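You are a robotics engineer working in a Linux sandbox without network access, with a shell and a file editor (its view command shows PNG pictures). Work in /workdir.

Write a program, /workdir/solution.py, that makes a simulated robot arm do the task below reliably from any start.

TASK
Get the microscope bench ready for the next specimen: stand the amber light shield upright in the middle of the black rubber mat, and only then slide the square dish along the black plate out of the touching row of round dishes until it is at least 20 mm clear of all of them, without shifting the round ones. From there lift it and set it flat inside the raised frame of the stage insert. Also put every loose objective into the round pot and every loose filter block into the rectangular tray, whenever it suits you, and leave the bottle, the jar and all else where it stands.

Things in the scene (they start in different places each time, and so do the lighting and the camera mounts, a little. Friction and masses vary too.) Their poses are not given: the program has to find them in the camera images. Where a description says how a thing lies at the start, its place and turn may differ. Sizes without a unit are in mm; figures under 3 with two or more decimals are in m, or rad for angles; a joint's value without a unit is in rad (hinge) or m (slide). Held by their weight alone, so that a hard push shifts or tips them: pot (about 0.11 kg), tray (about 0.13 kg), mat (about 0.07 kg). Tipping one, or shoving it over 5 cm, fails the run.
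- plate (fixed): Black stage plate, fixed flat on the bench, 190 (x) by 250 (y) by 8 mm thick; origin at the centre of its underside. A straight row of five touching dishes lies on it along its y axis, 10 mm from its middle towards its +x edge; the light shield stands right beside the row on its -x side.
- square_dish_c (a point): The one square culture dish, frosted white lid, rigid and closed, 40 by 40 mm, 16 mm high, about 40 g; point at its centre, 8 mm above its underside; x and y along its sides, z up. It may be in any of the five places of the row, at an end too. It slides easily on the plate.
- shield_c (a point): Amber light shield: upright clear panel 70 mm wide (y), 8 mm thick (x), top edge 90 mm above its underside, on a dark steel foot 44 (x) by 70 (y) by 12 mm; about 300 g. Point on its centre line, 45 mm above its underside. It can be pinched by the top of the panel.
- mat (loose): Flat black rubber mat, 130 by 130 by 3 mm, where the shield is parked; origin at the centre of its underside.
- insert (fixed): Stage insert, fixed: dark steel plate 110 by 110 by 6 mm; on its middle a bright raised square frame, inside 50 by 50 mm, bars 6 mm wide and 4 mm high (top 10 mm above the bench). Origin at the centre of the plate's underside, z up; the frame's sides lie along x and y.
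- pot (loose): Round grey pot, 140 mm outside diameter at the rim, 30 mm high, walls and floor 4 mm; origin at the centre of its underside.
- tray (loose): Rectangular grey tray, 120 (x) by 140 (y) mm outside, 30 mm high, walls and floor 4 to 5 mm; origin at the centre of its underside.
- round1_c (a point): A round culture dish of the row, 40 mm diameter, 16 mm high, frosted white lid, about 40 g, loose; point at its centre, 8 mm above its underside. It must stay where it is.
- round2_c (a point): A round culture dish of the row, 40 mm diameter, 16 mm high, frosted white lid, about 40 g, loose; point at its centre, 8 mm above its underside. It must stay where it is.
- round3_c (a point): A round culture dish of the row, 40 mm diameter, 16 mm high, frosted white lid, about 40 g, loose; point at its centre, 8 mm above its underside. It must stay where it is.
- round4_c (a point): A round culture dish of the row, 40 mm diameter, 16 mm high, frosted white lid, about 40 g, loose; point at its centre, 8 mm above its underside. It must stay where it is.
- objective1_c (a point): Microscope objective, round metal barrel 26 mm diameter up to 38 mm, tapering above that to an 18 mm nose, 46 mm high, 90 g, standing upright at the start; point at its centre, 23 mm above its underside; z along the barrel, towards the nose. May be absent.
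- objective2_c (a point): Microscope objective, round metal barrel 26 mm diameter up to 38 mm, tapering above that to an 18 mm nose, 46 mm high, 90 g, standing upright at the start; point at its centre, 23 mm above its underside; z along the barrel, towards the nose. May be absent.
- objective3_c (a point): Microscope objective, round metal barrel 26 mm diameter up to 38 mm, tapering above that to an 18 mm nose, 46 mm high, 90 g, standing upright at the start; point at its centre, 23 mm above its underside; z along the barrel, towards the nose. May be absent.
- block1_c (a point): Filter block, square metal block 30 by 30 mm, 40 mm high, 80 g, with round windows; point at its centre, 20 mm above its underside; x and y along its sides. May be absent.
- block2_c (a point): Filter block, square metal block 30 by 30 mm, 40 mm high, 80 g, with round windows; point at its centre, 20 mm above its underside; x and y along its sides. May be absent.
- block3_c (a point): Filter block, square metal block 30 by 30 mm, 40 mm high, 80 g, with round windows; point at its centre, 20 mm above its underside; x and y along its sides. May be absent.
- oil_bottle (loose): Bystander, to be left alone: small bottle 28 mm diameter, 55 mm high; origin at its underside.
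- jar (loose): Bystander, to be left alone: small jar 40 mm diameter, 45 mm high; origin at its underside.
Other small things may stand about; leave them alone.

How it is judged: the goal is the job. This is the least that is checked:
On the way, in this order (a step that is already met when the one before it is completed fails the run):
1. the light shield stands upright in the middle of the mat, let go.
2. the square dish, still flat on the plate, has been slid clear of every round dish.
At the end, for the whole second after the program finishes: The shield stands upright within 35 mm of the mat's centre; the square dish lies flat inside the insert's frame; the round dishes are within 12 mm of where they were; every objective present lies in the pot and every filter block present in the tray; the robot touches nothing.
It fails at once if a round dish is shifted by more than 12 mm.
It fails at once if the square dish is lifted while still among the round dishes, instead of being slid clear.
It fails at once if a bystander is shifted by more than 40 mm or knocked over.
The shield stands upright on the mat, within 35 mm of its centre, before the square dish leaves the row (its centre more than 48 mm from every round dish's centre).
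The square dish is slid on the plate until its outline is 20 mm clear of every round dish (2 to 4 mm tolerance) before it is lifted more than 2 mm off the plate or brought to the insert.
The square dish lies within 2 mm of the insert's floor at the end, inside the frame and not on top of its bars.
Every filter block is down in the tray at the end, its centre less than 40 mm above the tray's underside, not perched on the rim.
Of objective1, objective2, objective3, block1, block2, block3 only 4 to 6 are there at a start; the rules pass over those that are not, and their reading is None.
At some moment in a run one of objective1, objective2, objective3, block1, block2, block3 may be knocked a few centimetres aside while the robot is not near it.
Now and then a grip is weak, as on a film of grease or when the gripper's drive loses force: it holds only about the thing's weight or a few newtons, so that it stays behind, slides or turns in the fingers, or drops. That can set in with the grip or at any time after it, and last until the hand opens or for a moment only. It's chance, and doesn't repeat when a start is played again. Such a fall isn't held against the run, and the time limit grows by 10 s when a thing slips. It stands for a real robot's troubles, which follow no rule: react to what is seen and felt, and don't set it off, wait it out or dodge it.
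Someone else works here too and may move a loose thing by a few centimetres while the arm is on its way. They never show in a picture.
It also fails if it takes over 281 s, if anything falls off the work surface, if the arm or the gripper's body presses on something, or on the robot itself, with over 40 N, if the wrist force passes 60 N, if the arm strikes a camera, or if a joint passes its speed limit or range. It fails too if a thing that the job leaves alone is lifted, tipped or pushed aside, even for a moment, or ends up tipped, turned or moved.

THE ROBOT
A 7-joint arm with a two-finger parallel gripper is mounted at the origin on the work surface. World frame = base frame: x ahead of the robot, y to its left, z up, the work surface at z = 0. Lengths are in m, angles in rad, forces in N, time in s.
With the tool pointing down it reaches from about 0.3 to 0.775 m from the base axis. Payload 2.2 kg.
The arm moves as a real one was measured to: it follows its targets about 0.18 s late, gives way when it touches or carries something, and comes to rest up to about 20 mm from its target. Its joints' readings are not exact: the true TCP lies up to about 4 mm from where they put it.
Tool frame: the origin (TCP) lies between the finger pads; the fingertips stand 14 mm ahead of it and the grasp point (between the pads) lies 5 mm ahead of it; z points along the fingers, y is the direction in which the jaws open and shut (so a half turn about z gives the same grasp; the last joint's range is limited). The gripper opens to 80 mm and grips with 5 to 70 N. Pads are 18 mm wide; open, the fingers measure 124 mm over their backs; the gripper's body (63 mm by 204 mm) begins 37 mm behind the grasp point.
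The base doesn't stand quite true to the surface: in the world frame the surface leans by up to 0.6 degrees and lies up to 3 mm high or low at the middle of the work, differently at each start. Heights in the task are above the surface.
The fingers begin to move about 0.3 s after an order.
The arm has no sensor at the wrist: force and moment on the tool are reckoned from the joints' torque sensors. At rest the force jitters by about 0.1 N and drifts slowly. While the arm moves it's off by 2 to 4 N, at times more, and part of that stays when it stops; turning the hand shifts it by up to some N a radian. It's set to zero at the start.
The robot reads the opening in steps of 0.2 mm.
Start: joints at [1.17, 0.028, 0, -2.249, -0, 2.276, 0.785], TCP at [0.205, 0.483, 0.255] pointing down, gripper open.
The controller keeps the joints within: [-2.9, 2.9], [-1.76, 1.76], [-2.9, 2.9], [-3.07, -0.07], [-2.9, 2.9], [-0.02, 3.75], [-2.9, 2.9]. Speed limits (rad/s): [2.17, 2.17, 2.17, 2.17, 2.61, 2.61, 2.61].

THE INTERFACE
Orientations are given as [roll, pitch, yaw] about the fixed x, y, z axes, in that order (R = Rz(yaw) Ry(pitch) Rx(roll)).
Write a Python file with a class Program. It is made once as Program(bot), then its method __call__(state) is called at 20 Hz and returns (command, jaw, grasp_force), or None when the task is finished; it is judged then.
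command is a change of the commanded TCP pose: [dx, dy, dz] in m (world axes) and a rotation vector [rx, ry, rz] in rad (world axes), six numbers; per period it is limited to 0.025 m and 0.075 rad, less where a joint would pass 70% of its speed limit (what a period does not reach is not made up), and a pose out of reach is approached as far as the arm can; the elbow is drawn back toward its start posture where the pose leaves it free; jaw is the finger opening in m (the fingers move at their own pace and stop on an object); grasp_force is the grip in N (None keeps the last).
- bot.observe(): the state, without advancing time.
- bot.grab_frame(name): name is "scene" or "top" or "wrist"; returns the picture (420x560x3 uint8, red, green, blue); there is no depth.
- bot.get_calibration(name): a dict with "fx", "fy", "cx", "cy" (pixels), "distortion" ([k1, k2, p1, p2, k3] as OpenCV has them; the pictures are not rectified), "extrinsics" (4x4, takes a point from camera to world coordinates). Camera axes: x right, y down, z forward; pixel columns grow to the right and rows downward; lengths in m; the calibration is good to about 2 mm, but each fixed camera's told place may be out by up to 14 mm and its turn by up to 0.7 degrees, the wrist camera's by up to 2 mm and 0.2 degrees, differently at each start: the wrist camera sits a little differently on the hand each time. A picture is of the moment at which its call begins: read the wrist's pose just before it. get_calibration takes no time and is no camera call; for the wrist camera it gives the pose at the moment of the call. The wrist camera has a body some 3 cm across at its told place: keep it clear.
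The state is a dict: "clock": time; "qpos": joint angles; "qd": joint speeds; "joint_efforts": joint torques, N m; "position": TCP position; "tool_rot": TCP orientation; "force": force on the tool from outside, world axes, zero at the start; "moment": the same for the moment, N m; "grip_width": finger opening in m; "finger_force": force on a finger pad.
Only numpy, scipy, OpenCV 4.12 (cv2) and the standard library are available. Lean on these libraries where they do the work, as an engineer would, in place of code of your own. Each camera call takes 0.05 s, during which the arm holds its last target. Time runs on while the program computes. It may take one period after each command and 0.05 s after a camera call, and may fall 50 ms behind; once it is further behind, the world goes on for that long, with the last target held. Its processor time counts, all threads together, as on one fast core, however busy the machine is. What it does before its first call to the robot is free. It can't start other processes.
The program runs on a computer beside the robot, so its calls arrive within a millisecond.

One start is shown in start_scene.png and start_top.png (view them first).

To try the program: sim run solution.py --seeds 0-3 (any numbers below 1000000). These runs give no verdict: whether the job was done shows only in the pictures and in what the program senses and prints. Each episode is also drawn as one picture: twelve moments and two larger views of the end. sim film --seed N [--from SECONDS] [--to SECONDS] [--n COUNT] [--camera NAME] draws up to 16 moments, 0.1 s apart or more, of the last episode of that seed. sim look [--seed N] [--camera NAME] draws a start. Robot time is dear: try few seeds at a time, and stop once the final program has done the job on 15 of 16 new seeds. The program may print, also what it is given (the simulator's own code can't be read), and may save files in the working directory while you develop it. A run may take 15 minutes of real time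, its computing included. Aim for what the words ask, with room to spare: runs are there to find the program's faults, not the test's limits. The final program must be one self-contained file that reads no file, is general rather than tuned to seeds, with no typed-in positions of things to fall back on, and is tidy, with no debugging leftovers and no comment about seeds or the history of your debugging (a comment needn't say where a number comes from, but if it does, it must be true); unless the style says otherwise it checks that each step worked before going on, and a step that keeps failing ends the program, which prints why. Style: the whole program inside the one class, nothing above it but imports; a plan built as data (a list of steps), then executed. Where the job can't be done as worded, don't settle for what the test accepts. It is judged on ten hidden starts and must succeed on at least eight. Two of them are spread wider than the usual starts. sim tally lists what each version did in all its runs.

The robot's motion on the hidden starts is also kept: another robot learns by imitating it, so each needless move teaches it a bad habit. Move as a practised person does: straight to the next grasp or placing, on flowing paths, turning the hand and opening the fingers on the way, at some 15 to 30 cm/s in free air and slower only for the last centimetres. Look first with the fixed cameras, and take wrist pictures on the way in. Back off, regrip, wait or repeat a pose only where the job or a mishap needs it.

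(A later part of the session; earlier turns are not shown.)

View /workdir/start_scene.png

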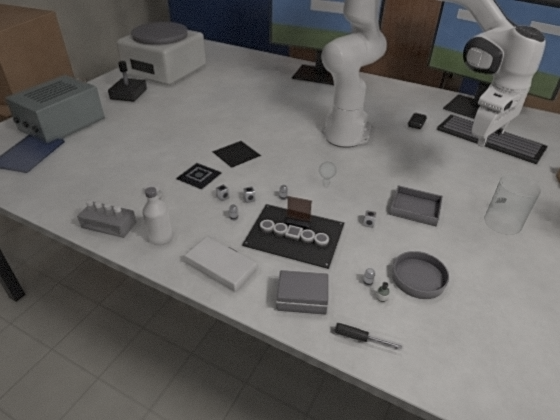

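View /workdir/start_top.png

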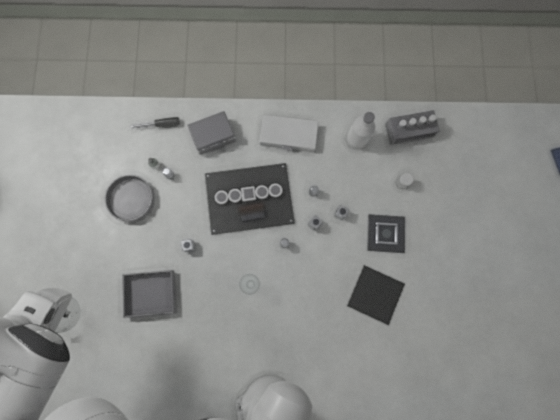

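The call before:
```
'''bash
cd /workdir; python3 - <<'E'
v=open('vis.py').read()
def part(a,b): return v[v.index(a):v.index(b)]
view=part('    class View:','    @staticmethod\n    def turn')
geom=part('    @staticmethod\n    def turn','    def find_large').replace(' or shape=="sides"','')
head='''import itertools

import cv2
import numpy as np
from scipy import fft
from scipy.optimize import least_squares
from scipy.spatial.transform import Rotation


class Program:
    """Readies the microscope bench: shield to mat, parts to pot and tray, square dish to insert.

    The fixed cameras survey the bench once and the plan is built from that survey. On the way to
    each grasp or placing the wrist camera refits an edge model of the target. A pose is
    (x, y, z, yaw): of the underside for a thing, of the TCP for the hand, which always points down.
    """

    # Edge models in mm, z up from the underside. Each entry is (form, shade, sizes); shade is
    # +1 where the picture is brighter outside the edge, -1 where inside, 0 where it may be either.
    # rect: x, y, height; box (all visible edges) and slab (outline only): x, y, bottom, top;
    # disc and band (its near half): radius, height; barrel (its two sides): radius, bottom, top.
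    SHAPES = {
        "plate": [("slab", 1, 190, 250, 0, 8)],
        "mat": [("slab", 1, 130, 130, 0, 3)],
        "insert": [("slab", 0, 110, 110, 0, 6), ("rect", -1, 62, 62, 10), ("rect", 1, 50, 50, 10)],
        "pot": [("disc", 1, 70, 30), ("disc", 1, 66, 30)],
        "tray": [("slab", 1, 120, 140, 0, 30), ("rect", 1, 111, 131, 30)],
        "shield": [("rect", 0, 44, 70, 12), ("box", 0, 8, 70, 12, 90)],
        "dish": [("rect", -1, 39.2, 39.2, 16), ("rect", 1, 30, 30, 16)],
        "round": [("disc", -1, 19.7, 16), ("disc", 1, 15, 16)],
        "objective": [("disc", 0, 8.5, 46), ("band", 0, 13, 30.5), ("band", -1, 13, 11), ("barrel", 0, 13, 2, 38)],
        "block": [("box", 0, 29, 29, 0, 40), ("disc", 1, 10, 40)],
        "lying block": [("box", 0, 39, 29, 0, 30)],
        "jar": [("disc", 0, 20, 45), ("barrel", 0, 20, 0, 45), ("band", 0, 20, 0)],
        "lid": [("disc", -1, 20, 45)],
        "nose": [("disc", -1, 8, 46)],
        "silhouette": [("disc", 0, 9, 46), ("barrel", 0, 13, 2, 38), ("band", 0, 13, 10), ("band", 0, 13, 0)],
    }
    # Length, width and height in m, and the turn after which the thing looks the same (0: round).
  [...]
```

View /workdir/o0.png

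```text
0 1.1 bot0.11 blo0.57 blo0.56 blo0.51 obj3.56 obj3.47 obj3.36 jar0.89 jar0.46 shield [-52.31  17.46   0.  ] 3 503
1 0.94 bot0.12 blo0.46 blo0.45 obj3.93 obj3.74 jar0.53 jar0.49 shield [-55.96  -8.33   0.  ] 9 529
2 1.07 bot0.06 blo0.64 blo0.63 blo0.52 obj3.20 obj2.74 jar0.63 jar0.49 obj?2.48 shield [-60.19  19.75   0.  ] 11 505
3 1.06 bot0.09 blo0.48 blo0.37 blo0.34 obj3.67 obj3.32 obj2.63 jar0.86 jar0.46 shield [-66.76   5.68   0.  ] -9 592
4 0.94 bot0.16 blo0.66 blo0.58 blo0.52 obj4.23 obj3.93 jar0.68 jar0.41 shield [-59.43  10.67   0.  ] -3 501
5 0.99 bot0.09 blo0.56 blo0.53 blo0.51 obj3.49 obj3.21 jar0.94 jar0.40 shield [-49.44  13.36   0.  ] 0 533
6 0.92 bot0.10 blo0.42 blo0.41 obj3.83 obj3.49 jar0.96 shield [-58.1    1.66   0.  ] 0 445
7 1.07 bot0.09 blo0.60 blo0.56 blo0.53 obj3.69 obj3.09 obj2.76 jar0.51 jar0.41 shield [-57.33  16.42   0.  ] 0 584
8 0.92 bot0.11 blo0.67 blo0.65 blo0.57 obj3.95 obj3.55 obj3.42 jar0.62 jar0.59 shield [-57.51   3.83   0.  ] 6 524
9 0.99 bot0.09 blo0.55 blo0.52 blo0.49 obj3.65 obj2.98 jar0.81 jar0.45 shield [-70.14  14.66   0.  ] 3 530
10 0.93 bot0.07 blo0.50 blo0.44 blo0.44 obj3.80 obj3.64 jar0.94 jar0.41 shield [-63.27   6.08   0.  ] 0 536
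11 0.96 bot0.14 blo0.55 blo0.52 blo0.48 obj3.93 obj3.56 obj2.80 jar0.78 jar0.45 shield [-59.39   9.56   0.  ] -6 566
12 0.9 bot0.12 blo0.67 blo0.48 obj4.11 obj3.18 jar0.67 jar0.50 shield [-51.17  -4.93   0.  ] 3 524
13 0.97 bot0.07 blo0.42 blo0.39 blo0.33 obj4.17 obj3.56 obj3.18 jar0.93 jar0.46 shield [-56.04  16.63   0.  ] -6 521
14 0.93 bot0.07 blo0.41 blo0.37 obj3.58 obj3.53 obj2.72 shield [-51.64 -14.31   0.  ] 9 608
15 1.07 bot0.06 blo0.40 blo0.37 blo0.27 obj4.00 obj3.63 obj3.41 jar0.58 jar0.46 shield [-54.3   -7.73   0.  ] -6 565
16 1.0 bot0.12 blo0.53 blo0.47 obj3.56 obj3.12 jar0.94 jar0.51 shield [-68.35   3.72   0.  ] 0 545
17 0.99 bot0.07 blo0.44 blo0.39 obj3.06 obj2.82 jar0.56 shield [-59.31 -10.51   0.  ] 6 617
18 1.04 bot0.09 blo0.54 blo0.52 obj3.71 obj3.22 obj2.63 shield [-67.28 -14.54   0.  ] 6 572
19 0.99 bot0.07 blo0.50 blo0.49 blo0.41 obj3.94 obj3.69 obj3.48 jar0.68 jar0.47 shield [-55.6   16.61   0.  ] 0 578
20 1.0 bot0.09 blo0.49 blo0.34 obj3.76 obj3.73 jar0.77 jar0.50 shield [-59.8   14.11   0.  ] -6 559
21 0.97 bot0.09 blo0.34 blo0.31 obj3.65 obj3.08 obj2.93 jar0.66 shield [-60.    -5.75   0.  ] 3 517
22 1.15 bot0.08 blo0.53 blo0.48 blo0.37 obj3.60 jar0.80 jar0.42 shield [-53.38 -30.99   0.  ] 9 605
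23 1.12 bot0.12 blo0.55 blo0.48 blo0.44 obj4.08 obj3.69 obj2.83 jar0.69 jar0.55 shield [-52.97  10.     0.  ] 6 555
24 1.06 bot0.09 blo0.51 blo0.48 blo0.45 obj4.23 obj3.74 obj3.23 jar0.82 jar0.50 shield [-54.1  -14.99   0.  ] 0 605
25 1.08 bot0.07 blo0.38 blo0.36 blo0.30 obj3.25 obj3.07 obj2.85 jar0.68 jar0.46 shield [-53.94 -16.16   0.  ] -3 541
26 0.96 bot0.08 blo0.43 blo0.39 obj3.85 obj3.54 obj3.50 jar0.88 jar0.43 shield [-58.43   5.71   0.  ] -3 524
27 1.07 bot0.10 blo0.45 blo0.43 blo0.42 obj3.29 obj3.14 obj2.86 jar0.42 jar0.42 shield [-59.18  26.5    0.  ] -3 555
28 1.06 bot0.11 blo0.48 obj3.79 obj3.58 obj3.30 jar0.54 shield [-57.35  18.26   0.  ] 3 527
29 1.04 bot0.12 blo0.54 blo0.45 blo0.35 obj3.57 obj2.92 jar0.81 jar0.46 shield [-54.44   3.75   0.  ] -3 486
30 1.09 bot0.05 blo0.47 blo0.46 blo0.44 obj3.59 obj3.53 obj3.44 jar0.62 jar0.50 shield [-49.19  15.88   0.  ] -3 583
31 1.06 bot0.10 blo0.49 blo0.49 blo0.46 obj3.92 obj3.38 jar0.78 shield [-57.92 -12.04   0.  ] 3 593
32 1.06 bot0.08 blo0.57 blo0.55 obj3.91 obj3.63 obj3.23 jar0.62 jar0.45 shield [-59.42  -6.7    0.  ] 0 594
33 1.1 bot0.12 blo0.51 blo0.48 blo0.39 obj4.35 obj3.85 obj3.44 jar0.98 jar0.50 shield [-60.78 -10.19   0.  ] 6 464
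34 1.11 bot0.07 blo0.42 blo0.38 blo0.28 obj3.66 obj3.58 jar0.45 jar0.42 shield [-52.76   3.07   0.  ] 3 558
35 1.0 bot0.09 blo0.39 blo0.38 blo0.31 obj3.79 obj3.76 obj3.06 jar0.61 shield [-52.57  15.51   0.  ] -6 524
36 1.09 bot0.06 blo0.44 blo0.42 obj3.17 jar0.49 jar0.42 obj?2.30 shield [-63.75  14.42   0.  ] -3 558
37 1.08 bot0.12 blo0.57 blo0.56 obj3.22 obj2.89 jar0.86 jar0.46 shield [-57.89 -17.47   0.  ] -6 520
38 1.1 bot0.09 blo0.48 blo0.46 blo0.43 obj3.26 obj3.00 jar0.41 shield [-53.59   6.12   0.  ] -3 630
39 1.04 bot0.08 blo0.52 blo0.39 obj4.04 obj3.95 jar0.82 jar0.59 shield [-63.86  -2.11   0.  ] 6 546
```

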